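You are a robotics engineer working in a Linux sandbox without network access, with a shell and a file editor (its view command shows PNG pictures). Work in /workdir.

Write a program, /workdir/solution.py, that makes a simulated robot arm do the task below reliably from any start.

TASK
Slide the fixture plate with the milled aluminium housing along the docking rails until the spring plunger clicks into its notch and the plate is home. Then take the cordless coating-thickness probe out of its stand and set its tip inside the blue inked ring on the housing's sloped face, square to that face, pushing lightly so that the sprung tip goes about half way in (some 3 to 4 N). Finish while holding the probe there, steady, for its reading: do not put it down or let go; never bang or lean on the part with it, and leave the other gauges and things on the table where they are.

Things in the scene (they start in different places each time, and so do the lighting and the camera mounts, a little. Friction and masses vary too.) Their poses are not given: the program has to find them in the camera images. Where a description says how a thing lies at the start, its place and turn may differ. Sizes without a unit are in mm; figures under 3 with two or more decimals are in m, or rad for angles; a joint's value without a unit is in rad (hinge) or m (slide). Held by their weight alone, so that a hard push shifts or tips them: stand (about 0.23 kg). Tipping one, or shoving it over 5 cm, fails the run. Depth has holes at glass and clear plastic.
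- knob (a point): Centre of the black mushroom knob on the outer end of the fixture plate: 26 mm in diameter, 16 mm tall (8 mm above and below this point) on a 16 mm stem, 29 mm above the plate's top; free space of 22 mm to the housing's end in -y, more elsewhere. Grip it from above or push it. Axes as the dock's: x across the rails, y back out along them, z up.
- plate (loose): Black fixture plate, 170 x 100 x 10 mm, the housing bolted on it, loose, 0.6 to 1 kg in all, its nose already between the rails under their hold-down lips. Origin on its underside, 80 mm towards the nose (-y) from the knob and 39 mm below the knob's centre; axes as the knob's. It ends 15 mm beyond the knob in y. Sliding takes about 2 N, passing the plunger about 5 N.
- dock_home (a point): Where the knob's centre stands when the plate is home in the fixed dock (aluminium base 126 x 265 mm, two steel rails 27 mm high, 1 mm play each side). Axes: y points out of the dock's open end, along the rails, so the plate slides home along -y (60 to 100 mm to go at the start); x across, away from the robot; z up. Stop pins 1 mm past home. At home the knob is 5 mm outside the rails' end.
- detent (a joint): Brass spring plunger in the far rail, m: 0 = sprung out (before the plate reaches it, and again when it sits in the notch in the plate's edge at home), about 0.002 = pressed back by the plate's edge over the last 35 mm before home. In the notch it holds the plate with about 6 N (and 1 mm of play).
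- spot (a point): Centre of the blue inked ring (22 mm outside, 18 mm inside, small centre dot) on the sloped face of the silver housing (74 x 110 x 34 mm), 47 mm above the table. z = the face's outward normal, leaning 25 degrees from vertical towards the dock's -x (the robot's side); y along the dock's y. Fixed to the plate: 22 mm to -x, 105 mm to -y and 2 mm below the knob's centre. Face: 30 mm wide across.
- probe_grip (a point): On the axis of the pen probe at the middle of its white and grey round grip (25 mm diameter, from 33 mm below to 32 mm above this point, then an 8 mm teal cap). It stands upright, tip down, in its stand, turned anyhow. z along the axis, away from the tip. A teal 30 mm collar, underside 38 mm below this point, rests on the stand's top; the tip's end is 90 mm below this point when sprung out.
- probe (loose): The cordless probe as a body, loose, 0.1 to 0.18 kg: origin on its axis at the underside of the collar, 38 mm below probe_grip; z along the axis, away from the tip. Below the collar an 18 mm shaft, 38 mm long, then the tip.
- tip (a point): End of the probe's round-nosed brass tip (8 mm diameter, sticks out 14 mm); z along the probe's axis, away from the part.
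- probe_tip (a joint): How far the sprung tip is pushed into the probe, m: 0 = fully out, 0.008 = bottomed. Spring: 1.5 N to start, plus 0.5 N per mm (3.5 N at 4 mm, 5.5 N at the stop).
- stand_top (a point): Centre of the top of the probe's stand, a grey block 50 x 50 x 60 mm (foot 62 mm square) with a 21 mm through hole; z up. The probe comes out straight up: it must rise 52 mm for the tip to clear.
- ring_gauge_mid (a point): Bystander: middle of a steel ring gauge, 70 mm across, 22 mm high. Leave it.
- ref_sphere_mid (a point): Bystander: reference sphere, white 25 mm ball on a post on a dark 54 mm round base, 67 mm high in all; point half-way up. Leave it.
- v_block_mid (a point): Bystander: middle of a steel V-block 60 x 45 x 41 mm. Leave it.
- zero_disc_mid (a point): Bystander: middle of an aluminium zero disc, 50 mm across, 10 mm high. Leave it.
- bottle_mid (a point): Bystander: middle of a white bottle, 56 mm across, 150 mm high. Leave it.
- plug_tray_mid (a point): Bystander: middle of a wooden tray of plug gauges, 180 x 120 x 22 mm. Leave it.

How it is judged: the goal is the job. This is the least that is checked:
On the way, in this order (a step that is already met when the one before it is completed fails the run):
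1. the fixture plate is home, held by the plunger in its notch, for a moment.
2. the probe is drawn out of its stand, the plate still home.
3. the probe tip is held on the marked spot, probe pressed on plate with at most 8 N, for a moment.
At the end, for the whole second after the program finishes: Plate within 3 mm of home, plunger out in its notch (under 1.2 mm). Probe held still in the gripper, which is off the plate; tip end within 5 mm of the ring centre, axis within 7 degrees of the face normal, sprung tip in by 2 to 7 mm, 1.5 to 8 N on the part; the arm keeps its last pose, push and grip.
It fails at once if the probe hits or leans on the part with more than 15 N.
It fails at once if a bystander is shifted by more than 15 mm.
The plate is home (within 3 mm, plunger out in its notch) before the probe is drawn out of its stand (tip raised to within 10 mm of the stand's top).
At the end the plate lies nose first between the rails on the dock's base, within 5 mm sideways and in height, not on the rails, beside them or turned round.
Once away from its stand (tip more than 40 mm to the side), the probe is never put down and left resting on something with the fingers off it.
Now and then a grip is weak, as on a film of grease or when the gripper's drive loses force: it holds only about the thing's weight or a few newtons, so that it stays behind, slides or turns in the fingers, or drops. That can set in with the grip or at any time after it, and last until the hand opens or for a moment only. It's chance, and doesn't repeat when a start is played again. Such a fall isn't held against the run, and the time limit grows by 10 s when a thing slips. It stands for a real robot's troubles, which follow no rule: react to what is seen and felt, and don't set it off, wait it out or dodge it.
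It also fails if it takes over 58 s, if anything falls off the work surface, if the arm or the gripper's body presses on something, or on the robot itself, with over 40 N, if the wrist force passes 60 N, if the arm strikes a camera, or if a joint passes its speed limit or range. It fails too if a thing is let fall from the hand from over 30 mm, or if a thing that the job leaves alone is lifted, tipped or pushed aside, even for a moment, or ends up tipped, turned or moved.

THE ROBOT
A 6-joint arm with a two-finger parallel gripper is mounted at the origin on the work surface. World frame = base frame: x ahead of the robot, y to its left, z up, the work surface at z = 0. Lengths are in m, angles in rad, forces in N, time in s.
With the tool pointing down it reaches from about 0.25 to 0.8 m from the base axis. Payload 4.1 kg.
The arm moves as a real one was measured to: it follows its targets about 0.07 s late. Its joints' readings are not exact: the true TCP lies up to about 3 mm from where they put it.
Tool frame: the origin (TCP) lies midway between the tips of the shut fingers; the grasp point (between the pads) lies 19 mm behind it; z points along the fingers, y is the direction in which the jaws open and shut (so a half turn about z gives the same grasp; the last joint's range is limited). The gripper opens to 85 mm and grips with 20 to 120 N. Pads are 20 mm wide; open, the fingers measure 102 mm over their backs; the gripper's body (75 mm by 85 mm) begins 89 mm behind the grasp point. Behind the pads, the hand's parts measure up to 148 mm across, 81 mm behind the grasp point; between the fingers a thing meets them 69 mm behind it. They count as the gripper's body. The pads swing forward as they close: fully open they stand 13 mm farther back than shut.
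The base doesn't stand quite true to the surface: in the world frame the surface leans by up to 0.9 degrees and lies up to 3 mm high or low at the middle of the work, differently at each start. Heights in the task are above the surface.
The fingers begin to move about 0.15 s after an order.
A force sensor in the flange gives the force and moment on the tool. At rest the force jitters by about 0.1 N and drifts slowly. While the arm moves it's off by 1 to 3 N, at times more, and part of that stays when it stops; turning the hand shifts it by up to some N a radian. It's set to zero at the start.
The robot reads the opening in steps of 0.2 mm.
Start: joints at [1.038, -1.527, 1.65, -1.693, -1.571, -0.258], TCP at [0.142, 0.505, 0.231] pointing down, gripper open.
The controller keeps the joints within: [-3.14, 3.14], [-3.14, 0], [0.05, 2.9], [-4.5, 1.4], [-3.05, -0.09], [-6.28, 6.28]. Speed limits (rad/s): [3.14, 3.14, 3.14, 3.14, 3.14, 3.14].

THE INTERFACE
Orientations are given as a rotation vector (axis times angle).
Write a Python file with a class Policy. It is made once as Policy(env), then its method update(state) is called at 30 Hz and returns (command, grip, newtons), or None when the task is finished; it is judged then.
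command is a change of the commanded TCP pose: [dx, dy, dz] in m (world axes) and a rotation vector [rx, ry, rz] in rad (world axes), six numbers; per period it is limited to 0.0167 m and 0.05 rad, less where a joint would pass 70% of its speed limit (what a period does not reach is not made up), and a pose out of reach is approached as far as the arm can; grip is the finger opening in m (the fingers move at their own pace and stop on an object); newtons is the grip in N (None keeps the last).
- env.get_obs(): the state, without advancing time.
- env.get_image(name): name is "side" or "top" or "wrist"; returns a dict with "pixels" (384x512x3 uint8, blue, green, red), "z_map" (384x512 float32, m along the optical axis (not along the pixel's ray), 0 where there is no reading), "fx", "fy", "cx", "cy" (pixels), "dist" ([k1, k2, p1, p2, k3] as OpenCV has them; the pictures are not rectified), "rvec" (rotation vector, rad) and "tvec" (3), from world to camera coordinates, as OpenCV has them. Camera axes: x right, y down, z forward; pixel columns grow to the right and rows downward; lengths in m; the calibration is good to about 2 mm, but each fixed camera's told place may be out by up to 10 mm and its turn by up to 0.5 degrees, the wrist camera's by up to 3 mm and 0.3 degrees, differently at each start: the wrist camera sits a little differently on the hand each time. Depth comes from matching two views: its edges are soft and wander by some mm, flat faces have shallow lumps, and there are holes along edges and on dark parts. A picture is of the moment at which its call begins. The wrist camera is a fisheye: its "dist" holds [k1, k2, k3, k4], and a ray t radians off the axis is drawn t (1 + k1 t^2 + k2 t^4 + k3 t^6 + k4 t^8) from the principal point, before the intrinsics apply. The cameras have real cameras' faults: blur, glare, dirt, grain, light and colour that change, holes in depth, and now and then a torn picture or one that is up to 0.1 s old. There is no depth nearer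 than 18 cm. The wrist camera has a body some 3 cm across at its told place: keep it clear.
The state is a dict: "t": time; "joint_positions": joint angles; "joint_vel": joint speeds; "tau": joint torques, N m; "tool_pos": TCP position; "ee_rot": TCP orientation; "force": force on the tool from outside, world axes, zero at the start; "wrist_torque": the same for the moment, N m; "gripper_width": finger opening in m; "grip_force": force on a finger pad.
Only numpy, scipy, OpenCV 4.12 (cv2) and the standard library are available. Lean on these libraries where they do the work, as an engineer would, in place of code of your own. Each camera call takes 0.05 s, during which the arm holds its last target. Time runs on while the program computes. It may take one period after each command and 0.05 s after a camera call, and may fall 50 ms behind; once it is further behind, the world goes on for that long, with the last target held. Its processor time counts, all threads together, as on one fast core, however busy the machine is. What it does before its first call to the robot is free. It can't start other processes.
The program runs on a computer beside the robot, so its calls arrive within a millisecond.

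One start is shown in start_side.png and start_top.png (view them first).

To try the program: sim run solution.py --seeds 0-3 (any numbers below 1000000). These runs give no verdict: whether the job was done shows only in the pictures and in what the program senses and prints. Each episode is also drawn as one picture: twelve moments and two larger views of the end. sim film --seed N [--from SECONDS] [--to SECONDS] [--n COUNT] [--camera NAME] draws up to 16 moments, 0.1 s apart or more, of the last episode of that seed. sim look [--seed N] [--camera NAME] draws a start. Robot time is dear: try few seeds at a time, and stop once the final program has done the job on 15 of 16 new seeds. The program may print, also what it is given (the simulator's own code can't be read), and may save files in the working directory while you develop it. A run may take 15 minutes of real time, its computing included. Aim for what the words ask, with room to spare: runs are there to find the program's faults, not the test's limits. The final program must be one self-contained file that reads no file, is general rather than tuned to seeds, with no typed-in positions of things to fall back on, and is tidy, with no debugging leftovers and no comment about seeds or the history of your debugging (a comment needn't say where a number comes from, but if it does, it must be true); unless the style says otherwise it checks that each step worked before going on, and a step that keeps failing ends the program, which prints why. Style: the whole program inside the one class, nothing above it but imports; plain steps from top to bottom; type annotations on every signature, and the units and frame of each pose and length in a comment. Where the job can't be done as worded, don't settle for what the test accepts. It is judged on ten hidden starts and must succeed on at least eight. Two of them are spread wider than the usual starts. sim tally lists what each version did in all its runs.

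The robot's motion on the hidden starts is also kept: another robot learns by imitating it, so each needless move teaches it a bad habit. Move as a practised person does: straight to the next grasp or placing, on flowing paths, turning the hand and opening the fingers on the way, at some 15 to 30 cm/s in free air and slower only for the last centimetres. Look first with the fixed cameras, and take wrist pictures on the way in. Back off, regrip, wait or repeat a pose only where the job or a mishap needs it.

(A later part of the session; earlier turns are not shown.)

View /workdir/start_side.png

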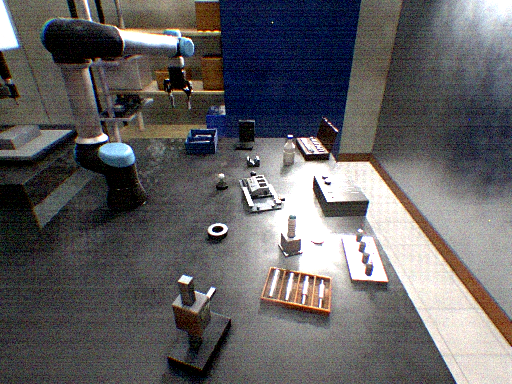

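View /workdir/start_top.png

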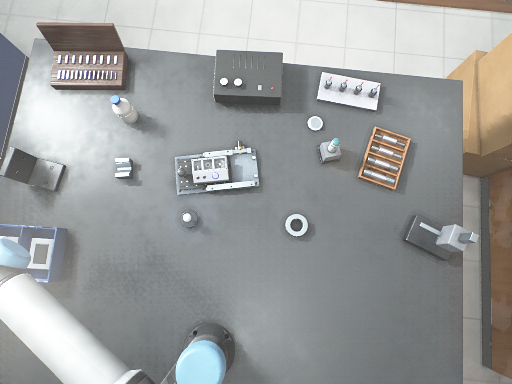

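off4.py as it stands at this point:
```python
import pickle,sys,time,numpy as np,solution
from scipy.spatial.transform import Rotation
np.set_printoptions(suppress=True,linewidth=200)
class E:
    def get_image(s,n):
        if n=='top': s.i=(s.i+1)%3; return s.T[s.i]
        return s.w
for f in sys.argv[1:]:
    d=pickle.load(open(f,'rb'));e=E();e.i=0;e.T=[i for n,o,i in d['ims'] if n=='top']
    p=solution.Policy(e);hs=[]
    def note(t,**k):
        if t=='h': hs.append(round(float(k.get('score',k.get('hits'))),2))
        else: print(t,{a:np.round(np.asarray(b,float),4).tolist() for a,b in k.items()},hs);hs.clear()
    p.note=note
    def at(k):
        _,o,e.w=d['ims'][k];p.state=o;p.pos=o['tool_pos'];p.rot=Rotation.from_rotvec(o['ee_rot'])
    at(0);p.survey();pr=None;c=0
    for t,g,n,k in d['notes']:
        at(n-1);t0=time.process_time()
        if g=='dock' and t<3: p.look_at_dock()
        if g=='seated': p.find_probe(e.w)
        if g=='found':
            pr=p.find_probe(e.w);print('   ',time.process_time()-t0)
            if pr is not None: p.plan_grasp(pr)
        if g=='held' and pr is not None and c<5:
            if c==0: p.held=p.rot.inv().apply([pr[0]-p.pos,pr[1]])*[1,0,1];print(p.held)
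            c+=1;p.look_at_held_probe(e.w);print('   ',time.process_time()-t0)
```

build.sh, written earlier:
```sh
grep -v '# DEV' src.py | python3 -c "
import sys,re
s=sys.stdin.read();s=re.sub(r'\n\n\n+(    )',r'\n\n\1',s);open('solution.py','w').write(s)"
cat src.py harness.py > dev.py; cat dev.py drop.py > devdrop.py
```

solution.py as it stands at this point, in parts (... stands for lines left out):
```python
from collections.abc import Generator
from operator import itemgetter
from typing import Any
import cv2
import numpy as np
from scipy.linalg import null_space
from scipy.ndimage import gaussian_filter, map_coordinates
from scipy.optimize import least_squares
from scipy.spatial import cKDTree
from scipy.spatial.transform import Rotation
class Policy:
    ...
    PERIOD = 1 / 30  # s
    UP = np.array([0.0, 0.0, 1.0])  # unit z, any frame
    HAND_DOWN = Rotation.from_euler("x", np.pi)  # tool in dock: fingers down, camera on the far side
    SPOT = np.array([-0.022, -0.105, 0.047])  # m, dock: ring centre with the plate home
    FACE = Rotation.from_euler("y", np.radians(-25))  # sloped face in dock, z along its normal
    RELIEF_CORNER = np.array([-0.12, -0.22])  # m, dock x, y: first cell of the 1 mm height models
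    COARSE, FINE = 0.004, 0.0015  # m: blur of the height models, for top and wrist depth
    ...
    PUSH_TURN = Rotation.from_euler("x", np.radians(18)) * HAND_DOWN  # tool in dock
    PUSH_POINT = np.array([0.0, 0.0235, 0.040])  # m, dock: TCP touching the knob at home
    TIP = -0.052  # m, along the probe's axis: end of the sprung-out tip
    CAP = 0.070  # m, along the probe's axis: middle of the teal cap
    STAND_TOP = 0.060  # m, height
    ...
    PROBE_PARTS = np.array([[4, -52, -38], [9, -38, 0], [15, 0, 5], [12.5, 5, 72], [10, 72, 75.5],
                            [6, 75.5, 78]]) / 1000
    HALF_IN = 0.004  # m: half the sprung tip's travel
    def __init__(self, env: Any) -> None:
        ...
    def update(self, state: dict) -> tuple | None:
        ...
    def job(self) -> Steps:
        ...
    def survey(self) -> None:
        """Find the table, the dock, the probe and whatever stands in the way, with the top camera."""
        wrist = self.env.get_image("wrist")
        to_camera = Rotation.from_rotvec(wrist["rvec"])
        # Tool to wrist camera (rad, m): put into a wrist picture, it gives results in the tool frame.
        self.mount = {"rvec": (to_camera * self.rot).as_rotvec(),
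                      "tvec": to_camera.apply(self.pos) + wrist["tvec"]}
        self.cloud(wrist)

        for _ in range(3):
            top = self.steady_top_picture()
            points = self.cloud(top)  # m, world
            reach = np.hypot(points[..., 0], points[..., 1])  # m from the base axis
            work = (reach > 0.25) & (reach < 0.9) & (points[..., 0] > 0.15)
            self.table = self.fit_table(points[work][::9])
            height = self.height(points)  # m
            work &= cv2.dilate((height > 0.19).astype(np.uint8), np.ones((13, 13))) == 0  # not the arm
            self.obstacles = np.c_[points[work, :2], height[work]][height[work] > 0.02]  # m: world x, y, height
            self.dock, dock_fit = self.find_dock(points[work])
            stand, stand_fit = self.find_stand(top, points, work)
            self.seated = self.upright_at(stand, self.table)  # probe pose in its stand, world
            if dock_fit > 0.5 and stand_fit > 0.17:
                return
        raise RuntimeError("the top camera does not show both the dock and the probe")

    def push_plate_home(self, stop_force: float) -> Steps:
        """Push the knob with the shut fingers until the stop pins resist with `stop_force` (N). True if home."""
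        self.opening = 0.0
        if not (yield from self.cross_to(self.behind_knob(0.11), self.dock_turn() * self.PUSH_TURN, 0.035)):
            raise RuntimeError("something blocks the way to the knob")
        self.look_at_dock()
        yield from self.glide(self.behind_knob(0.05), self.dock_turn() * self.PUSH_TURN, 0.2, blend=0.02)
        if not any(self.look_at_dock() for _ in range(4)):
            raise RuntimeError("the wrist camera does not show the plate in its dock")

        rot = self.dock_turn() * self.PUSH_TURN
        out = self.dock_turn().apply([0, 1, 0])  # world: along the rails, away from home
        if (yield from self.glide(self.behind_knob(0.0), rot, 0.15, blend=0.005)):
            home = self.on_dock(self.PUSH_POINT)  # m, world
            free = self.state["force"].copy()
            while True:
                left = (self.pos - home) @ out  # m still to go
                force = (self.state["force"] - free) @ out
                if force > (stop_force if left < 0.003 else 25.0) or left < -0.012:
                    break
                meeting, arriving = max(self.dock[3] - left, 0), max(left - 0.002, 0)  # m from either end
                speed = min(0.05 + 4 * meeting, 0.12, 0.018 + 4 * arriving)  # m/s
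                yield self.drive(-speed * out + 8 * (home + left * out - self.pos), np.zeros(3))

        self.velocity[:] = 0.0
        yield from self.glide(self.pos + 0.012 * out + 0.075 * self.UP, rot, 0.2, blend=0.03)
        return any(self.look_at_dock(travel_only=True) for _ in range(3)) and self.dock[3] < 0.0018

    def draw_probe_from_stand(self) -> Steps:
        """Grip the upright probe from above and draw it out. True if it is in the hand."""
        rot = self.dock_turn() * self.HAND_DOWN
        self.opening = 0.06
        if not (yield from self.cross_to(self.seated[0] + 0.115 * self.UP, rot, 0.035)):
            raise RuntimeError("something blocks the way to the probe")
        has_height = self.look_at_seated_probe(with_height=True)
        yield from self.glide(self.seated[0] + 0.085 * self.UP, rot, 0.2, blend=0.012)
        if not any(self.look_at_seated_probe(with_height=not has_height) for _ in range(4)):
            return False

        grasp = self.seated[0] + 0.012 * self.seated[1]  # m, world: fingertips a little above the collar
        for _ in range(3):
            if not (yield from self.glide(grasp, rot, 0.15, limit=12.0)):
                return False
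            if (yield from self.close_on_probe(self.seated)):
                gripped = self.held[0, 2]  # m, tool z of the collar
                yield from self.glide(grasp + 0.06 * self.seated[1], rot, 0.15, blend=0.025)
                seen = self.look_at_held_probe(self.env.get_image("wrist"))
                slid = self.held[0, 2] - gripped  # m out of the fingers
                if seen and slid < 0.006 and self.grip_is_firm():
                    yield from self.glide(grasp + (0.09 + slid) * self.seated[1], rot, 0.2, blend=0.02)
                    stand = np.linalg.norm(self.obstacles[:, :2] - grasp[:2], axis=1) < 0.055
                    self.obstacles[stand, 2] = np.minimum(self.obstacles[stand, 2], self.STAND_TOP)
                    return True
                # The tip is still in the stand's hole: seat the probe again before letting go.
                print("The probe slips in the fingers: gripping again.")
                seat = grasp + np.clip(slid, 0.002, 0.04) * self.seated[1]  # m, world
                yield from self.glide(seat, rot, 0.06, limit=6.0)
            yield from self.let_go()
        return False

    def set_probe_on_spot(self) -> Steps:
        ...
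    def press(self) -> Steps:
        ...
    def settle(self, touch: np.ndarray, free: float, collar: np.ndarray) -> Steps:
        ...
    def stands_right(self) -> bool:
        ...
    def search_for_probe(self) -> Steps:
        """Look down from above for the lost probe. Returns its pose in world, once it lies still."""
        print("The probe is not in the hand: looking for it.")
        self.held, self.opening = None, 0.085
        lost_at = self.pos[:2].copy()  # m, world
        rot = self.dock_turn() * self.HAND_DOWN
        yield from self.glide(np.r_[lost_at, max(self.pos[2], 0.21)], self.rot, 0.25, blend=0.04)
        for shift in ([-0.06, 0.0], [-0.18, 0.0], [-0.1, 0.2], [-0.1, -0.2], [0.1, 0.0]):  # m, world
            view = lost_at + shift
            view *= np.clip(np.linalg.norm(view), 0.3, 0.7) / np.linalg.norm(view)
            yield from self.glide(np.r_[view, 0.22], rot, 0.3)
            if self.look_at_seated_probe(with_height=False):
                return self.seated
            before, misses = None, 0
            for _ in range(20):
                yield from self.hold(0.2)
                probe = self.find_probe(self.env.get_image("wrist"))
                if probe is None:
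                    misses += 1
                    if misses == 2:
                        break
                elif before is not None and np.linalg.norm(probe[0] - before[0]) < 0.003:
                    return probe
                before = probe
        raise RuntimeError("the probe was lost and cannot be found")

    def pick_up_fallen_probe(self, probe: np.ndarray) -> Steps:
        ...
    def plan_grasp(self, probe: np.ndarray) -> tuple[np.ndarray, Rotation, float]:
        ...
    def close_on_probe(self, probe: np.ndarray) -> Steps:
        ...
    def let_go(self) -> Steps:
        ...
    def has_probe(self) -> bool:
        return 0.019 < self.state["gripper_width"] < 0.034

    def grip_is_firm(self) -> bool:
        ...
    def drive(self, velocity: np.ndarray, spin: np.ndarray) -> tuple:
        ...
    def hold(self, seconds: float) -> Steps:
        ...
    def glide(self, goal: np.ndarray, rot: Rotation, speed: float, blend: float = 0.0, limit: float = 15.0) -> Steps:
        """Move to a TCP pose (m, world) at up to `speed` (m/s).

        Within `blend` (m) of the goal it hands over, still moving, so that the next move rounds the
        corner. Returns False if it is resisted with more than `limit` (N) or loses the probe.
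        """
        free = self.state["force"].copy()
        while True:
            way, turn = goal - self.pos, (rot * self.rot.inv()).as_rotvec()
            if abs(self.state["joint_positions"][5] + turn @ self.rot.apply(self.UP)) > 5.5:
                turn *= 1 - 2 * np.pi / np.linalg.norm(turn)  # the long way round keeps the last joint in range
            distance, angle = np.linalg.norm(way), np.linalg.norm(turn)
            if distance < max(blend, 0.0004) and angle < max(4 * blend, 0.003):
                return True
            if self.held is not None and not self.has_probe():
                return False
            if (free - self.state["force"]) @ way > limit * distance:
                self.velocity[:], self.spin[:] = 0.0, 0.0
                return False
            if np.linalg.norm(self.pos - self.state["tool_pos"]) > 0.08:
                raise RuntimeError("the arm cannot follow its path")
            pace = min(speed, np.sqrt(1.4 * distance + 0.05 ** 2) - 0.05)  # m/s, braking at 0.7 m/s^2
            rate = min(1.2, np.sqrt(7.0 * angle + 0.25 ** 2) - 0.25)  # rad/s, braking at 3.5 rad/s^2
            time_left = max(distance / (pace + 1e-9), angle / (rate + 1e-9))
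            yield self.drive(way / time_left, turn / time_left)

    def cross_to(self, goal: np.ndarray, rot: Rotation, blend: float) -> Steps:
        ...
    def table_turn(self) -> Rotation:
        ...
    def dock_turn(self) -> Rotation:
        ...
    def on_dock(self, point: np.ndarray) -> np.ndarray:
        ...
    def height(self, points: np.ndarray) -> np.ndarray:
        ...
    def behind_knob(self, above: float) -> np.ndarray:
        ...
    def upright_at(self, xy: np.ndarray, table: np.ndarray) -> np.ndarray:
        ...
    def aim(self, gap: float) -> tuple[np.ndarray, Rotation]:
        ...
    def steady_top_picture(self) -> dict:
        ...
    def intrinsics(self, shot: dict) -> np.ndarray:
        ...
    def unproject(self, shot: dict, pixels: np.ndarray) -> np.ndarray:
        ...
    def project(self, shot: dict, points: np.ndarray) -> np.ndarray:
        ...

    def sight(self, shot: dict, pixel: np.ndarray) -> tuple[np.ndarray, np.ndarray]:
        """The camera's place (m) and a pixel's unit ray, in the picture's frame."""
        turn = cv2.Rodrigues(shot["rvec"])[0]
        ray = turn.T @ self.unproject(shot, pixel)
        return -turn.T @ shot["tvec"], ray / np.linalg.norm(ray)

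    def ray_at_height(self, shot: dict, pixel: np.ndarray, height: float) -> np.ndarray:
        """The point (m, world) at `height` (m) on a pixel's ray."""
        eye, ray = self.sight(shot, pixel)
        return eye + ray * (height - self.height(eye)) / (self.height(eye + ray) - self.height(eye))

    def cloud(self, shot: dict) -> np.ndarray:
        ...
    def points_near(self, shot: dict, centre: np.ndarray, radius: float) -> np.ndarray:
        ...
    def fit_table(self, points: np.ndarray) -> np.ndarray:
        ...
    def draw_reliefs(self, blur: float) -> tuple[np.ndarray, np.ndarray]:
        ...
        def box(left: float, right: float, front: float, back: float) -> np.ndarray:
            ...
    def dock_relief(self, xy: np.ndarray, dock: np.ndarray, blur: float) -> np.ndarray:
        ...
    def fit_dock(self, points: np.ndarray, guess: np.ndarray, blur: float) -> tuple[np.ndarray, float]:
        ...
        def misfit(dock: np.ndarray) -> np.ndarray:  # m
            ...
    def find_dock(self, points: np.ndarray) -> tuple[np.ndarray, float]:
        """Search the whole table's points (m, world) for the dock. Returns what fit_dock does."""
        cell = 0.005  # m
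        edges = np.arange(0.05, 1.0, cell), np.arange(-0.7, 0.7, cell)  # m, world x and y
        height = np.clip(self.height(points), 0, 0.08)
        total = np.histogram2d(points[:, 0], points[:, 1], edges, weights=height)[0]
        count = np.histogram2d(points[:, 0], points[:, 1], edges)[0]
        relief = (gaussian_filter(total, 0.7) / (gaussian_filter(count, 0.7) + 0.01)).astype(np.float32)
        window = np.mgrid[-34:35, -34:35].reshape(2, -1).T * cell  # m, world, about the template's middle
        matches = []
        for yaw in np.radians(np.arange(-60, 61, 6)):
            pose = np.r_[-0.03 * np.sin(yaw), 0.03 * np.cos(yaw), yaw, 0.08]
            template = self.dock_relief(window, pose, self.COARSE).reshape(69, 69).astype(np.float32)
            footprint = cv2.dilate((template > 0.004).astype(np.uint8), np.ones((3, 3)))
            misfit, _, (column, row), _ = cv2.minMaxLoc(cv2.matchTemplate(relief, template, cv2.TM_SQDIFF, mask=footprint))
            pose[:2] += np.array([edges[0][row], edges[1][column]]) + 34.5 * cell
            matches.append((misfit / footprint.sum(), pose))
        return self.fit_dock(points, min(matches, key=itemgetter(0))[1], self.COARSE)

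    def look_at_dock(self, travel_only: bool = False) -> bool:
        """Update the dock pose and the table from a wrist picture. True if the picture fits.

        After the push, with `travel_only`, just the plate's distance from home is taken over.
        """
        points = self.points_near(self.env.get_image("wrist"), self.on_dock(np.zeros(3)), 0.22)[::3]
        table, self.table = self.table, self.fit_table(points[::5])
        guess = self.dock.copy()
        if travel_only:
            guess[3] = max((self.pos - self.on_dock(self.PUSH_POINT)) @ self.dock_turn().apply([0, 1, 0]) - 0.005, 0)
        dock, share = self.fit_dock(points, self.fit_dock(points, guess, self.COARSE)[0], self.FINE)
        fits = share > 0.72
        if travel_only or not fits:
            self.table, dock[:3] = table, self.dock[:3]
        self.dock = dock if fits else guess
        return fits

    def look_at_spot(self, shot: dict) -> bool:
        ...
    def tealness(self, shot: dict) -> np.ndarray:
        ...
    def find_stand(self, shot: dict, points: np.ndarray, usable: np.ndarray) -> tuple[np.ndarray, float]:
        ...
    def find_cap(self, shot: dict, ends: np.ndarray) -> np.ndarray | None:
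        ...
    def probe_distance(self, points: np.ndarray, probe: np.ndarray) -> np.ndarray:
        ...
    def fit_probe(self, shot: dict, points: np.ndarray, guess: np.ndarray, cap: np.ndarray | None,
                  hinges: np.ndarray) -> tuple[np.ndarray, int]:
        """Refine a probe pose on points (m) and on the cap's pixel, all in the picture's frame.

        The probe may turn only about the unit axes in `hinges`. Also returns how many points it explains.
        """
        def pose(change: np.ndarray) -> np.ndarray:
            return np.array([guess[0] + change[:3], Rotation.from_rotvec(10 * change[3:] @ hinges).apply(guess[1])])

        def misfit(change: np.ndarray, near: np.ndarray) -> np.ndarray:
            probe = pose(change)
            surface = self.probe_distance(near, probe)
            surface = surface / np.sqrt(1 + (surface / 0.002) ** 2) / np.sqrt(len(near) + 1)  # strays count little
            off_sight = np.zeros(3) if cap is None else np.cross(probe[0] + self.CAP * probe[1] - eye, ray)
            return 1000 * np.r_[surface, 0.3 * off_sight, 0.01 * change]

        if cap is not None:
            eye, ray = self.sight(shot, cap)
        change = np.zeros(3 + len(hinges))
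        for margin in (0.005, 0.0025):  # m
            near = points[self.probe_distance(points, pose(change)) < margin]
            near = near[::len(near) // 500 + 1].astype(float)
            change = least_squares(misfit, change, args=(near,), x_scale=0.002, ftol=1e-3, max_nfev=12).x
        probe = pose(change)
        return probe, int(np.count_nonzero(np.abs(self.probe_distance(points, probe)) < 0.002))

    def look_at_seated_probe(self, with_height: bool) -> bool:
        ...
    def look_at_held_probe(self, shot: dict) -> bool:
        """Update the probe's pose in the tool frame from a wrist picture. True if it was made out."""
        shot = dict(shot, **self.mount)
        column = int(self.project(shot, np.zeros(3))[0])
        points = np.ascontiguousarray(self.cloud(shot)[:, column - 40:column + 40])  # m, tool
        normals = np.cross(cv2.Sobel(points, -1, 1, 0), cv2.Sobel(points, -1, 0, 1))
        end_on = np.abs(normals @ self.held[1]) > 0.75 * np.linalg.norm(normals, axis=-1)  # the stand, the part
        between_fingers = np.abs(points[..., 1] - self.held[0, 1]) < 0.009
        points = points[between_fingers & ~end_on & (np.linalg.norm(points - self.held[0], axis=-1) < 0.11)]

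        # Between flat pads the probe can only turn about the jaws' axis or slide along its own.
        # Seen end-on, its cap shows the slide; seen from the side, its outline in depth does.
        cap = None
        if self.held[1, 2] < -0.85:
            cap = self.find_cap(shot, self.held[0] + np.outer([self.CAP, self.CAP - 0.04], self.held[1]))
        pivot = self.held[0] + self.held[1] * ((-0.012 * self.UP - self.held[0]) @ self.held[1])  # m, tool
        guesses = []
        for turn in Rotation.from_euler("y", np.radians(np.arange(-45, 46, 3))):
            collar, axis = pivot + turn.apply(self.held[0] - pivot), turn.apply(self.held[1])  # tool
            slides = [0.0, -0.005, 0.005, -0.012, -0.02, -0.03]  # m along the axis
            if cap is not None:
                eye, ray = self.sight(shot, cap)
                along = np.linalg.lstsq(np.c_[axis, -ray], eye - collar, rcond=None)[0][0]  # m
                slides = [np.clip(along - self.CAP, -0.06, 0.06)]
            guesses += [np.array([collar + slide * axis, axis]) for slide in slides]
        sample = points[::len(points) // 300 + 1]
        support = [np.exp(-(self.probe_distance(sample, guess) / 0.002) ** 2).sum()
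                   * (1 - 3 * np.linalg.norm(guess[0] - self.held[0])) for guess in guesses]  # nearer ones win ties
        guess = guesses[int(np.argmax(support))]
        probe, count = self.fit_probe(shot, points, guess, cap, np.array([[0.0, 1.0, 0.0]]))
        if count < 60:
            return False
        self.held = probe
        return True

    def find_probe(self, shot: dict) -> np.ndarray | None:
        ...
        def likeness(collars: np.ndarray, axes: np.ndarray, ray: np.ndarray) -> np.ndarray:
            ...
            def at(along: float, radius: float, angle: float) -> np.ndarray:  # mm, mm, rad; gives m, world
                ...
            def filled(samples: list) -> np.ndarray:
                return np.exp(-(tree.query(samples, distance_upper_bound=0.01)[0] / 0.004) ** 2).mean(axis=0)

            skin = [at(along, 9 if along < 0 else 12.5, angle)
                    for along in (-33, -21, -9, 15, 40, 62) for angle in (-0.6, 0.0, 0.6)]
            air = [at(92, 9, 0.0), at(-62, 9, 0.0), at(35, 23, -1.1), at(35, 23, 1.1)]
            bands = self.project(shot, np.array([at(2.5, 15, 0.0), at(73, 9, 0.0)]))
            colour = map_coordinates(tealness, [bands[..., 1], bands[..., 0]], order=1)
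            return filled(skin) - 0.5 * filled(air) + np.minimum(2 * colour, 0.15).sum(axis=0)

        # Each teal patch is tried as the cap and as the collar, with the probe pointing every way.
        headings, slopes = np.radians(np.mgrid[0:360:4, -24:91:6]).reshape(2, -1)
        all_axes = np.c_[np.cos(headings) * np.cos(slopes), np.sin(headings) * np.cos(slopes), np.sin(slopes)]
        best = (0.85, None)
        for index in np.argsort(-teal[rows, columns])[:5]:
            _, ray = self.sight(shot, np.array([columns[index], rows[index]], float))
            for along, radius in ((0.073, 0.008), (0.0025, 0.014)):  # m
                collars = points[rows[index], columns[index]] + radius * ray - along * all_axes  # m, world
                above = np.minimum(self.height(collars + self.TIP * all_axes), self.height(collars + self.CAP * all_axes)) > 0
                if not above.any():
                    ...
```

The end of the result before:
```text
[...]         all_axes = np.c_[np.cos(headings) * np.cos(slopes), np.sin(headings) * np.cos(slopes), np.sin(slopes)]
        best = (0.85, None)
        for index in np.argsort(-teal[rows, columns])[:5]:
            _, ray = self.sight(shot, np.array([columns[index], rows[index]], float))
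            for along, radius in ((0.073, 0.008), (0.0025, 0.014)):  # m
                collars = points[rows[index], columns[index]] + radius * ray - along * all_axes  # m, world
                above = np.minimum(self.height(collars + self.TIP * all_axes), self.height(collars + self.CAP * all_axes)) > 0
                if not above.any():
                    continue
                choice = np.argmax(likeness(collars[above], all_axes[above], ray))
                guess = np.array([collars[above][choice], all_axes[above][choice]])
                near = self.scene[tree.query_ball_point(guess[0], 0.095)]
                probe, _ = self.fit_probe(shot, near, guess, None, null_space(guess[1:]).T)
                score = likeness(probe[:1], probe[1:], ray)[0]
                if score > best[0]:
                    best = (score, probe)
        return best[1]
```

```bash
cd /workdir; python3 - <<'E'
s=open('src.py').read()
def between(a,b,new):
    global s
    i=s.index(a);j=s.index(b,i) if b else len(s);s=s[:i]+new+s[j:]
def rep(a,b):
    global s
    assert s.count(a)==1,(a,s.count(a)); s=s.replace(a,b)
between("    def ray_at_height","    def cloud","")
rep("        self.cloud(wrist)\n","        self.cloud(wrist)  # works out the fisheye's rays while the arm is still at rest\n")
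rep("""            misfit, _, (column, row), _ = cv2.minMaxLoc(cv2.matchTemplate(relief, template, cv2.TM_SQDIFF, mask=footprint))
""","""            misfits = cv2.matchTemplate(relief, template, cv2.TM_SQDIFF, mask=footprint)
            misfit, _, (column, row), _ = cv2.minMaxLoc(misfits)
""")
rep("""                above = np.minimum(self.height(collars + self.TIP * all_axes), self.height(collars + self.CAP * all_axes)) > 0
""","""                ends = collars + np.multiply.outer([self.TIP, self.CAP], all_axes)  # m, world
                above = (self.height(ends) > 0).all(axis=0)
""")
rep("""            free = self.state["force"].copy()
            while True:
                left""","""            free = self.state["force"].copy()  # N, world: the reading before the push
            while True:
                left""")
rep("""        free = self.state["force"].copy()
        while True:
            way, turn = goal - self.pos, (rot * self.rot.inv()).as_rotvec()""","""        free = self.state["force"].copy()  # N, world: the reading at the outset
        while True:
            way, turn = goal - self.pos, (rot * self.rot.inv()).as_rotvec()  # m and rad, world""")
rep("""        rot = self.dock_turn() * self.PUSH_TURN
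""","""        rot = self.dock_turn() * self.PUSH_TURN  # tool in world
""")
s=s.replace("        rot = self.dock_turn() * self.HAND_DOWN\n","        rot = self.dock_turn() * self.HAND_DOWN  # tool in world\n")
rep("            view = lost_at + shift\n","            view = lost_at + shift  # m, world; kept within reach\n")
rep("        return 0.019 <",'        """Whether the finger opening (m) fits the probe\'s grip."""\n        return 0.019 <')
rep("        guess = self.dock.copy()\n","        guess = self.dock.copy()  # dock pose\n")
rep("            pose = np.r_[-0.03 * np.sin(yaw), 0.03 * np.cos(yaw), yaw, 0.08]\n","            pose = np.r_[-0.03 * np.sin(yaw), 0.03 * np.cos(yaw), yaw, 0.08]  # dock pose in the template\n")
rep("        change = np.zeros(3 + len(hinges))\n","        change = np.zeros(3 + len(hinges))  # the shift (m), then the turns (m of arc at 0.1 m)\n")
open('src.py','w').write(s)
E
sh build.sh; F="grep -v -e dock= -e seated -e pushed"
(cat dev.py; echo "TAG='p';N=12;W=.02492"; cat loose.py) > devl2.py;  sim run devl2.py --seeds 14 | $F
```

```text
seed 14: ran (12.87 s, 0.13 s of it while the program computed)
  peaks (forces smoothed over 0.04 s; joint_speed as a share of its limit): {'wrist_N': 12.78, 'joint_speed': 0.36}
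  printed:
    8.02 held collar=[-0.0008, 0.0004, 0.0133] tip=[-0.0007, 0.0004, 0.0653] tilt=0.0733 count=410.0 cap=[236.8474, 277.9613]
    8.02 lift slid=0.001 seen=1.0 firm=1.0
    8.63 held collar=[-0.0007, 0.0005, 0.0136] tip=[-0.0006, 0.0005, 0.0656] tilt=0.0789 count=406.0 cap=[236.8981, 277.6123]
    9.12 held collar=[-0.0007, 0.0005, 0.0128] tip=[-0.001, 0.0005, 0.0648] tilt=-0.3515 count=413.0 cap=[236.8778, 277.8042]
    9.20 ring score=0.8531 shift=[-0.003, -0.002, 0.0016]
    9.47 held collar=[-0.0006, 0.0005, 0.0124] tip=[-0.001, 0.0005, 0.0644] tilt=-0.3791 count=406.0 cap=[237.0036, 277.8604]
    9.55 ring score=0.8341 shift=[-0.0, 0.0, -0.0002]
    loose
      w 10.68 0.0236 39.3
      w 11.02 0.025 1.6
      w 11.35 0.025 1.7
    11.52 held collar=[-0.001, 0.0006, 0.0124] tip=[-0.0016, 0.0006, 0.0644] tilt=-0.6208 count=422.0 cap=[237.2622, 278.1424]
    The tip is 0.7 mm from the ring's centre, 0.3 degrees off square.
    11.52 pressed by_travel=0.0042 by_force=0.0038 slid=0.0
    Holding the probe with its tip 4.0 mm in, at 3.4 N.
    data/r0498.pkl slow [(0.0, 0.19)]
seed 14 drawn, picture: /workdir/pics/film_33_14.png
1 run
```

```bash
cd /workdir; F="grep -v -e dock= -e seated -e pushed"
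(cat dev.py; echo "TAG='p';N=12;W=.02497"; cat loose.py) > devl2.py;  sim run devl2.py --seeds 14 | $F
```

```text
seed 14: ran (14.58 s, 0.13 s of it while the program computed)
  peaks (forces smoothed over 0.04 s; joint_speed as a share of its limit): {'wrist_N': 12.78, 'joint_speed': 0.36}
  printed:
    8.02 held collar=[-0.0008, 0.0005, 0.0133] tip=[-0.0009, 0.0005, 0.0653] tilt=-0.0392 count=409.0 cap=[236.8136, 277.7695]
    8.02 lift slid=0.001 seen=1.0 firm=1.0
    8.63 held collar=[-0.0007, 0.0006, 0.0135] tip=[-0.0006, 0.0006, 0.0655] tilt=0.0525 count=411.0 cap=[236.9139, 277.6439]
    9.12 held collar=[-0.0007, 0.0005, 0.013] tip=[-0.001, 0.0005, 0.065] tilt=-0.3343 count=411.0 cap=[236.8741, 277.7878]
    9.20 ring score=0.8543 shift=[-0.003, -0.002, 0.0016]
    9.47 held collar=[-0.0006, 0.0005, 0.0126] tip=[-0.0009, 0.0005, 0.0646] tilt=-0.3256 count=408.0 cap=[237.0059, 277.8789]
    9.55 ring score=0.8321 shift=[-0.0, -0.0, -0.0002]
    loose
      w 10.68 0.0236 39.6
      w 11.02 0.025 0.6
      w 11.35 0.025 0.6
    11.52 held collar=[-0.0016, 0.0006, 0.0094] tip=[-0.0016, 0.0006, 0.0614] tilt=-0.08 count=402.0 cap=[236.8844, 282.1411]
    The tip is 0.8 mm from the ring's centre, 0.2 degrees off square.
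    11.52 pressed by_travel=0.001 by_force=0.0007 slid=0.0032
      w 11.67 0.025 0.8
      w 12.0 0.025 0.7
      w 12.03 0.025 0.7
    12.10 held collar=[-0.002, 0.0004, 0.0073] tip=[-0.0013, 0.0004, 0.0593] tilt=0.6826 count=415.0 cap=[236.6949, 285.621]
    The tip is 0.5 mm from the ring's centre, 1.0 degrees off square.
    12.10 pressed by_travel=0.0016 by_force=0.0005 slid=0.0053
      w 12.35 0.025 0.8
    12.68 held collar=[-0.0022, 0.0006, 0.0045] tip=[-0.0014, 0.0006, 0.0565] tilt=0.8084 count=415.0 cap=[236.6234, 288.5862]
    The tip is 0.7 mm from the ring's centre, 1.1 degrees off square.
    12.68 pressed by_travel=0.0014 by_force=0.002 slid=0.0081
      w 12.68 0.025 0.9
      w 13.0 0.025 1.1
      w 13.03 0.025 1.1
    13.23 held collar=[-0.0023, 0.0004, 0.0054] tip=[-0.0012, 0.0004, 0.0574] tilt=1.2524 count=423.0 cap=[236.254, 288.4493]
    The tip is 0.4 mm from the ring's centre, 1.5 degrees off square.
    13.23 pressed by_travel=0.0044 by_force=0.0044 slid=0.0072
    Holding the probe with its tip 4.4 mm in, at 3.7 N.
    data/r0498.pkl slow [(0.0, 0.2)]
seed 14 drawn, picture: /workdir/pics/film_34_14.png
1 run
```

```bash
cd /workdir; grep -n -e DEV -e note -e lambda solution.py; awk 'length>120' solution.py; sim run solution.py --seeds 100-107 | grep -v drawn
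```

```text
seed 100: ran (13.21 s, 0.14 s of it while the program computed)
  peaks (forces smoothed over 0.04 s; joint_speed as a share of its limit): {'wrist_N': 15.5, 'joint_speed': 0.31}
  printed:
    The tip is 0.4 mm from the ring's centre, 0.2 degrees off square.
    Holding the probe with its tip 3.7 mm in, at 2.6 N.
seed 101: ran (13.53 s, 0.13 s of it while the program computed)
  peaks (forces smoothed over 0.04 s; joint_speed as a share of its limit): {'wrist_N': 11.05, 'joint_speed': 0.21}
  printed:
    The tip is 0.5 mm from the ring's centre, 0.3 degrees off square.
    Holding the probe with its tip 4.2 mm in, at 3.6 N.
seed 102: ran (13.37 s, 0.13 s of it while the program computed)
  peaks (forces smoothed over 0.04 s; joint_speed as a share of its limit): {'wrist_N': 14.56, 'joint_speed': 0.23}
  printed:
    The tip is 0.1 mm from the ring's centre, 0.1 degrees off square.
    Holding the probe with its tip 4.2 mm in, at 3.6 N.
seed 103: ran (13.85 s, 0.12 s of it while the program computed)
  peaks (forces smoothed over 0.04 s; joint_speed as a share of its limit): {'wrist_N': 11.17, 'joint_speed': 0.3}
  printed:
    The tip is 0.3 mm from the ring's centre, 0.2 degrees off square.
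    Holding the probe with its tip 4.0 mm in, at 3.3 N.
seed 104: ran (12.95 s, 0.12 s of it while the program computed)
  peaks (forces smoothed over 0.04 s; joint_speed as a share of its limit): {'wrist_N': 13.53, 'joint_speed': 0.31}
  printed:
    The tip is 0.2 mm from the ring's centre, 0.2 degrees off square.
    Holding the probe with its tip 4.3 mm in, at 3.7 N.
seed 105: ran (16.91 s, 0.12 s of it while the program computed)
  peaks (forces smoothed over 0.04 s; joint_speed as a share of its limit): {'wrist_N': 12.56, 'joint_speed': 0.21}
  printed:
    The tip is 3.6 mm from the ring's centre, 2.7 degrees off square.
    The probe does not stand right: setting it on again.
    The tip is 2.9 mm from the ring's centre, 2.2 degrees off square.
    Holding the probe with its tip 4.0 mm in, at 3.3 N.
seed 106: ran (13.28 s, 0.15 s of it while the program computed)
  peaks (forces smoothed over 0.04 s; joint_speed as a share of its limit): {'wrist_N': 12.75, 'joint_speed': 0.34}
  printed:
    The tip is 0.1 mm from the ring's centre, 0.0 degrees off square.
    Holding the probe with its tip 4.0 mm in, at 3.1 N.
seed 107: ran (14.67 s, 0.15 s of it while the program computed)
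  peaks (forces smoothed over 0.04 s; joint_speed as a share of its limit): {'wrist_N': 14.1, 'joint_speed': 0.29}
  printed:
    The probe slips in the fingers: gripping again.
    The tip is 2.3 mm from the ring's centre, 1.2 degrees off square.
    Holding the probe with its tip 4.6 mm in, at 4.1 N.
8 run
```

```bash
cd /workdir; sim run dev.py --seeds 105 | grep -v drawn; sim run dev.py --seeds 107 | grep -v drawn
```

```text
seed 105: ran (16.94 s, 0.12 s of it while the program computed)
  peaks (forces smoothed over 0.04 s; joint_speed as a share of its limit): {'wrist_N': 12.47, 'joint_speed': 0.21}
  printed:
    0.00 survey dock=[0.6656, 0.1259, -0.0161, 0.0693] fit=0.7566 stand_fit=0.4061 stand=[0.5122, -0.35]
    2.49 dock dock=[0.6571, 0.1116, 0.0149, 0.0698] share=0.916 h=0.0025
    2.88 dock dock=[0.6564, 0.1119, 0.0138, 0.069] share=0.8846 h=0.0022
    4.59 pushed left=0.0002 force=11.5359
    4.89 dock dock=[0.6548, 0.1136, 0.0011, -0.0012] share=0.8934 h=0.002
    6.84 seated guess=[0.5146, -0.3655, 0.0646] probe=[0.5092, -0.3669, 0.0669] count=510.0
    7.19 seated guess=[0.5123, -0.3663, 0.0646] probe=[0.5089, -0.3663, 0.0659] count=708.0
    8.81 held collar=[-0.0004, 0.0024, 0.0117] tip=[-0.0007, 0.0024, 0.0637] tilt=-0.3902 count=378.0 cap=[239.6403, 278.2557]
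    8.81 lift slid=-0.0006 seen=1.0 firm=1.0
    10.16 held collar=[-0.0003, 0.0026, 0.0119] tip=[-0.0009, 0.0026, 0.0639] tilt=-0.6443 count=391.0 cap=[239.8988, 277.8169]
    10.64 held collar=[-0.0003, 0.0028, 0.0116] tip=[-0.0009, 0.0028, 0.0636] tilt=-0.6579 count=399.0 cap=[239.8888, 277.8345]
    10.72 ring score=0.7197 shift=[-0.003, -0.001, 0.003]
    10.99 held collar=[-0.0005, 0.0027, 0.0111] tip=[-0.0015, 0.0027, 0.0631] tilt=-1.1129 count=398.0 cap=[239.9361, 277.8678]
    11.07 ring score=0.8782 shift=[0.0005, 0.0005, 0.0001]
    12.88 held collar=[0.0005, 0.0025, 0.0147] tip=[0.002, 0.0025, 0.0667] tilt=1.6477 count=380.0 cap=[239.9782, 277.9236]
    The tip is 3.5 mm from the ring's centre, 2.7 degrees off square.
    The probe does not stand right: setting it on again.
    13.29 held collar=[-0.0005, 0.0026, 0.0121] tip=[-0.0012, 0.0026, 0.0641] tilt=-0.7525 count=394.0 cap=[239.8947, 277.8263]
    13.38 ring score=0.8568 shift=[-0.0, 0.0, 0.0001]
    13.71 held collar=[-0.0006, 0.0025, 0.0116] tip=[-0.0014, 0.0025, 0.0636] tilt=-0.9307 count=393.0 cap=[239.9495, 277.8568]
    13.79 ring score=0.8924 shift=[-0.0005, -0.0, -0.0002]
    15.59 held collar=[-0.0006, 0.0025, 0.0121] tip=[-0.0011, 0.0025, 0.0641] tilt=-0.5955 count=405.0 cap=[239.9782, 277.9236]
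    The tip is 0.2 mm from the ring's centre, 0.3 degrees off square.
    15.59 pressed by_travel=0.0041 by_force=0.0036 slid=-0.0004
    Holding the probe with its tip 3.9 mm in, at 3.3 N.
    data/r7588.pkl slow [(0.0, 0.18)]
1 run
seed 107: ran (12.7 s, 0.13 s of it while the program computed)
  peaks (forces smoothed over 0.04 s; joint_speed as a share of its limit): {'wrist_N': 14.73, 'joint_speed': 0.29}
  printed:
    0.00 survey dock=[0.5395, 0.0418, 0.1074, 0.0633] fit=0.7603 stand_fit=0.4806 stand=[0.5035, -0.2372]
    2.27 dock dock=[0.5425, 0.0518, 0.127, 0.0647] share=0.9203 h=-0.0008
    2.62 dock dock=[0.5419, 0.0529, 0.1301, 0.0632] share=0.8943 h=-0.0011
    4.50 pushed left=-0.0037 force=13.7799
    4.80 dock dock=[0.5405, 0.0522, 0.1232, -0.0003] share=0.8894 h=-0.0013
    6.05 seated guess=[0.5177, -0.2277, 0.0609] probe=[0.5116, -0.2292, 0.0619] count=538.0
    6.30 seated guess=[0.5141, -0.2285, 0.0608] probe=[0.5109, -0.2285, 0.0623] count=584.0
    7.95 held collar=[-0.0006, 0.0006, 0.0127] tip=[-0.0007, 0.0006, 0.0647] tilt=-0.0967 count=402.0 cap=[236.7716, 277.9638]
    7.95 lift slid=0.0005 seen=1.0 firm=1.0
    8.53 held collar=[-0.0006, 0.0005, 0.0123] tip=[-0.001, 0.0005, 0.0643] tilt=-0.4679 count=419.0 cap=[236.859, 278.033]
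    9.05 held collar=[-0.0008, 0.0003, 0.012] tip=[-0.0017, 0.0003, 0.064] tilt=-0.9138 count=418.0 cap=[236.5965, 277.659]
    9.13 ring score=0.8157 shift=[-0.003, -0.0025, 0.0025]
    9.40 held collar=[-0.001, 0.0004, 0.0125] tip=[-0.0019, 0.0004, 0.0645] tilt=-1.0795 count=407.0 cap=[236.4178, 277.3764]
    9.48 ring score=0.8391 shift=[0.0005, 0.0, 0.0]
    11.35 held collar=[-0.001, 0.0003, 0.0127] tip=[-0.0017, 0.0003, 0.0647] tilt=-0.7047 count=419.0 cap=[236.433, 277.5599]
    The tip is 0.3 mm from the ring's centre, 0.3 degrees off square.
    11.35 pressed by_travel=0.0042 by_force=0.0036 slid=-0.0002
    Holding the probe with its tip 3.9 mm in, at 3.3 N.
    data/r1981.pkl slow [(0.0, 0.2)]
1 run
```

```bash
cd /workdir; cat > off5.py <<'E'
import pickle,glob,sys,numpy as np
from scipy.spatial.transform import Rotation
src=open('src.py').read()
A='end_on = np.abs(normals @ self.held[1]) > 0.75 * np.linalg.norm(normals, axis=-1)'
B='        cap = None\n        if self.held[1, 2] < -0.85:\n'
V={'base':src,
 'valid':src.replace(A,'end_on = ~(np.abs(normals @ self.held[1]) < 0.75 * np.linalg.norm(normals, axis=-1))'),
 '0.5':src.replace(A,A.replace('0.75','0.5')),
 'valid.5':src.replace(A,'end_on = ~(np.abs(normals @ self.held[1]) < 0.5 * np.linalg.norm(normals, axis=-1))'),
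 'cut':src.replace(B,B+'            points = points[(points - self.held[0]) @ self.held[1] > -0.034]\n'),
 'cut.5':src.replace(B,B+'            points = points[(points - self.held[0]) @ self.held[1] > -0.034]\n').replace(A,A.replace('0.75','0.5')),
 'cutvalid.5':src.replace(B,B+'            points = points[(points - self.held[0]) @ self.held[1] > -0.034]\n').replace(A,'end_on = ~(np.abs(normals @ self.held[1]) < 0.5 * np.linalg.norm(normals, axis=-1))'),
}
D=[pickle.load(open(f,'rb')) for f in sorted(glob.glob('data/r*'))]
for name,s in V.items():
    ns={};exec(s,ns);p=ns['Policy'](None);err=[];cnt=[];c=[]
    p.note=lambda t,**k:c.append(k['count'])
    for d in D:
        _,o,w=d['ims'][0];R=Rotation.from_rotvec(w['rvec']);p.mount=dict(rvec=(R*Rotation.from_rotvec(o['ee_rot'])).as_rotvec(),tvec=R.apply(o['tool_pos'])+w['tvec'])
        H=[(n,k) for t,g,n,k in d['notes'] if g=='held' and np.size(k['cap'])==2]
        c0=np.median([k['cap'] for n,k in H],0);H=[(n,k) for n,k in H if np.linalg.norm(k['cap']-c0)<1.5 and k['count']>100]
        if len(H)<4: continue
        col=np.median([k['collar'] for n,k in H],0);T=[]
        for n,k in H:
            for a in(0,.015,-.015):
                p.held=np.array([col,[np.sin(a),0,-np.cos(a)]]);p.look_at_held_probe(d['ims'][n-1][2]);T.append(p.held[0]+p.TIP*p.held[1])
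        T=np.array(T);err+=list(T-np.median(T,0))
    err=np.abs(err)*1e3;print(name,len(err),'rms',np.sqrt((err**2).mean(0)).round(2),'max',err.max(0).round(2),'mincount',min(c))
E
OMP_NUM_THREADS=1 python3 off5.py
```

```text
base 117 rms [45.12  1.35 14.95] max [136.83   6.27  64.36] mincount 59
valid 117 rms [45.09  2.35 13.86] max [160.99   9.07  56.6 ] mincount 50
0.5 117 rms [30.04  1.17 11.85] max [153.16   6.28  51.42] mincount 42
valid.5 117 rms [26.05  0.78  9.32] max [88.87  3.93 49.55] mincount 16
cut 117 rms [10.34  1.45 12.74] max [45.92  6.29 59.76] mincount 72
cut.5 117 rms [20.17  1.35 13.33] max [73.97  6.28 50.53] mincount 36
cutvalid.5 117 rms [13.53  0.59  5.39] max [84.84  3.63 33.86] mincount 16
```

```bash
cd /workdir; mv data/r8640.pkl data/r0352.pkl old/; OMP_NUM_THREADS=1 python3 off5.py
```

```text
base 72 rms [0.61 0.12 0.63] max [2.89 0.23 2.61] mincount 346
valid 72 rms [1.1  0.15 1.05] max [3.52 0.54 3.47] mincount 268
0.5 72 rms [0.37 0.12 0.44] max [1.14 0.23 1.27] mincount 317
valid.5 72 rms [0.74 0.13 0.75] max [2.45 0.29 2.42] mincount 252
cut 72 rms [0.48 0.12 0.55] max [1.55 0.23 1.4 ] mincount 346
cut.5 72 rms [0.41 0.12 0.51] max [1.25 0.23 1.44] mincount 317
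cutvalid.5 72 rms [0.7  0.13 0.71] max [2.54 0.29 1.91] mincount 252
```

```bash
cd /workdir; sed -i 's/self.held\[1\]) > 0.75 \*/self.held[1]) > 0.5 */' src.py; sh build.sh; grep -n end_on solution.py; OMP_NUM_THREADS=1 python3 off4.py data/r1789.pkl data/r6025.pkl | grep held; sim run solution.py --seeds 200-207 | grep -v drawn
```

```text
757:        end_on = np.abs(normals @ self.held[1]) > 0.5 * np.linalg.norm(normals, axis=-1)  # the stand, the part
759:        points = points[between_fingers & ~end_on & (np.linalg.norm(points - self.held[0], axis=-1) < 0.11)]
seed 200: ran (13.65 s, 0.15 s of it while the program computed)
  peaks (forces smoothed over 0.04 s; joint_speed as a share of its limit): {'wrist_N': 12.31, 'joint_speed': 0.21}
  printed:
    The tip is 0.3 mm from the ring's centre, 0.1 degrees off square.
    Holding the probe with its tip 3.9 mm in, at 3.3 N.
seed 201: ran (14.75 s, 0.15 s of it while the program computed)
  peaks (forces smoothed over 0.04 s; joint_speed as a share of its limit): {'wrist_N': 12.66, 'joint_speed': 0.27}
  printed:
    The tip is 0.2 mm from the ring's centre, 0.2 degrees off square.
    Holding the probe with its tip 3.7 mm in, at 3.0 N.
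seed 202: ran (11.92 s, 0.16 s of it while the program computed)
  peaks (forces smoothed over 0.04 s; joint_speed as a share of its limit): {'wrist_N': 12.79, 'joint_speed': 0.25}
  printed:
    The tip is 0.7 mm from the ring's centre, 0.5 degrees off square.
    Holding the probe with its tip 4.7 mm in, at 4.2 N.
seed 203: ran (14.97 s, 0.16 s of it while the program computed)
  peaks (forces smoothed over 0.04 s; joint_speed as a share of its limit): {'wrist_N': 43.77, 'joint_speed': 0.38}
  printed:
    The tip is 9.3 mm from the ring's centre, 14.4 degrees off square.
    The probe does not stand right: setting it on again.
    The probe does not stand right: setting it on again.
    The probe does not stand right: setting it on again.
    The probe does not stand right: setting it on again.
    Stopped at 13.7 s: the probe cannot be held square on the ring
seed 204: ran (14.18 s, 0.15 s of it while the program computed)
  peaks (forces smoothed over 0.04 s; joint_speed as a share of its limit): {'wrist_N': 13.05, 'joint_speed': 0.22}
  printed:
    The tip is 0.6 mm from the ring's centre, 0.2 degrees off square.
    Holding the probe with its tip 4.2 mm in, at 3.6 N.
seed 205: ran (14.64 s, 0.14 s of it while the program computed)
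  peaks (forces smoothed over 0.04 s; joint_speed as a share of its limit): {'wrist_N': 14.97, 'joint_speed': 0.2}
  printed:
    The tip is 0.2 mm from the ring's centre, 0.1 degrees off square.
    Holding the probe with its tip 4.4 mm in, at 3.8 N.
seed 206: ran (13.32 s, 0.15 s of it while the program computed)
  peaks (forces smoothed over 0.04 s; joint_speed as a share of its limit): {'wrist_N': 14.15, 'joint_speed': 0.26}
  printed:
    The tip is 0.1 mm from the ring's centre, 0.3 degrees off square.
    Holding the probe with its tip 4.1 mm in, at 3.6 N.
seed 207: ran (13.05 s, 0.15 s of it while the program computed)
  peaks (forces smoothed over 0.04 s; joint_speed as a share of its limit): {'wrist_N': 13.02, 'joint_speed': 0.27}
  printed:
    The tip is 0.4 mm from the ring's centre, 0.1 degrees off square.
    Holding the probe with its tip 5.0 mm in, at 4.6 N.
8 run
```

```bash
cd /workdir; sim film --seed 203 --from 9.5 --to 14.0 --n 16 --camera wrist; sim film --seed 203 --from 11 --to 14.0 --n 12 --camera side; ls pics/*203*
```

```text
picture: /workdir/pics/part_1_203.png
picture: /workdir/pics/part_2_203.png
pics/film_52_203.png
pics/part_1_203.png
pics/part_2_203.png
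```

View /workdir/pics/part_1_203.png

View /workdir/pics/film_52_203.png

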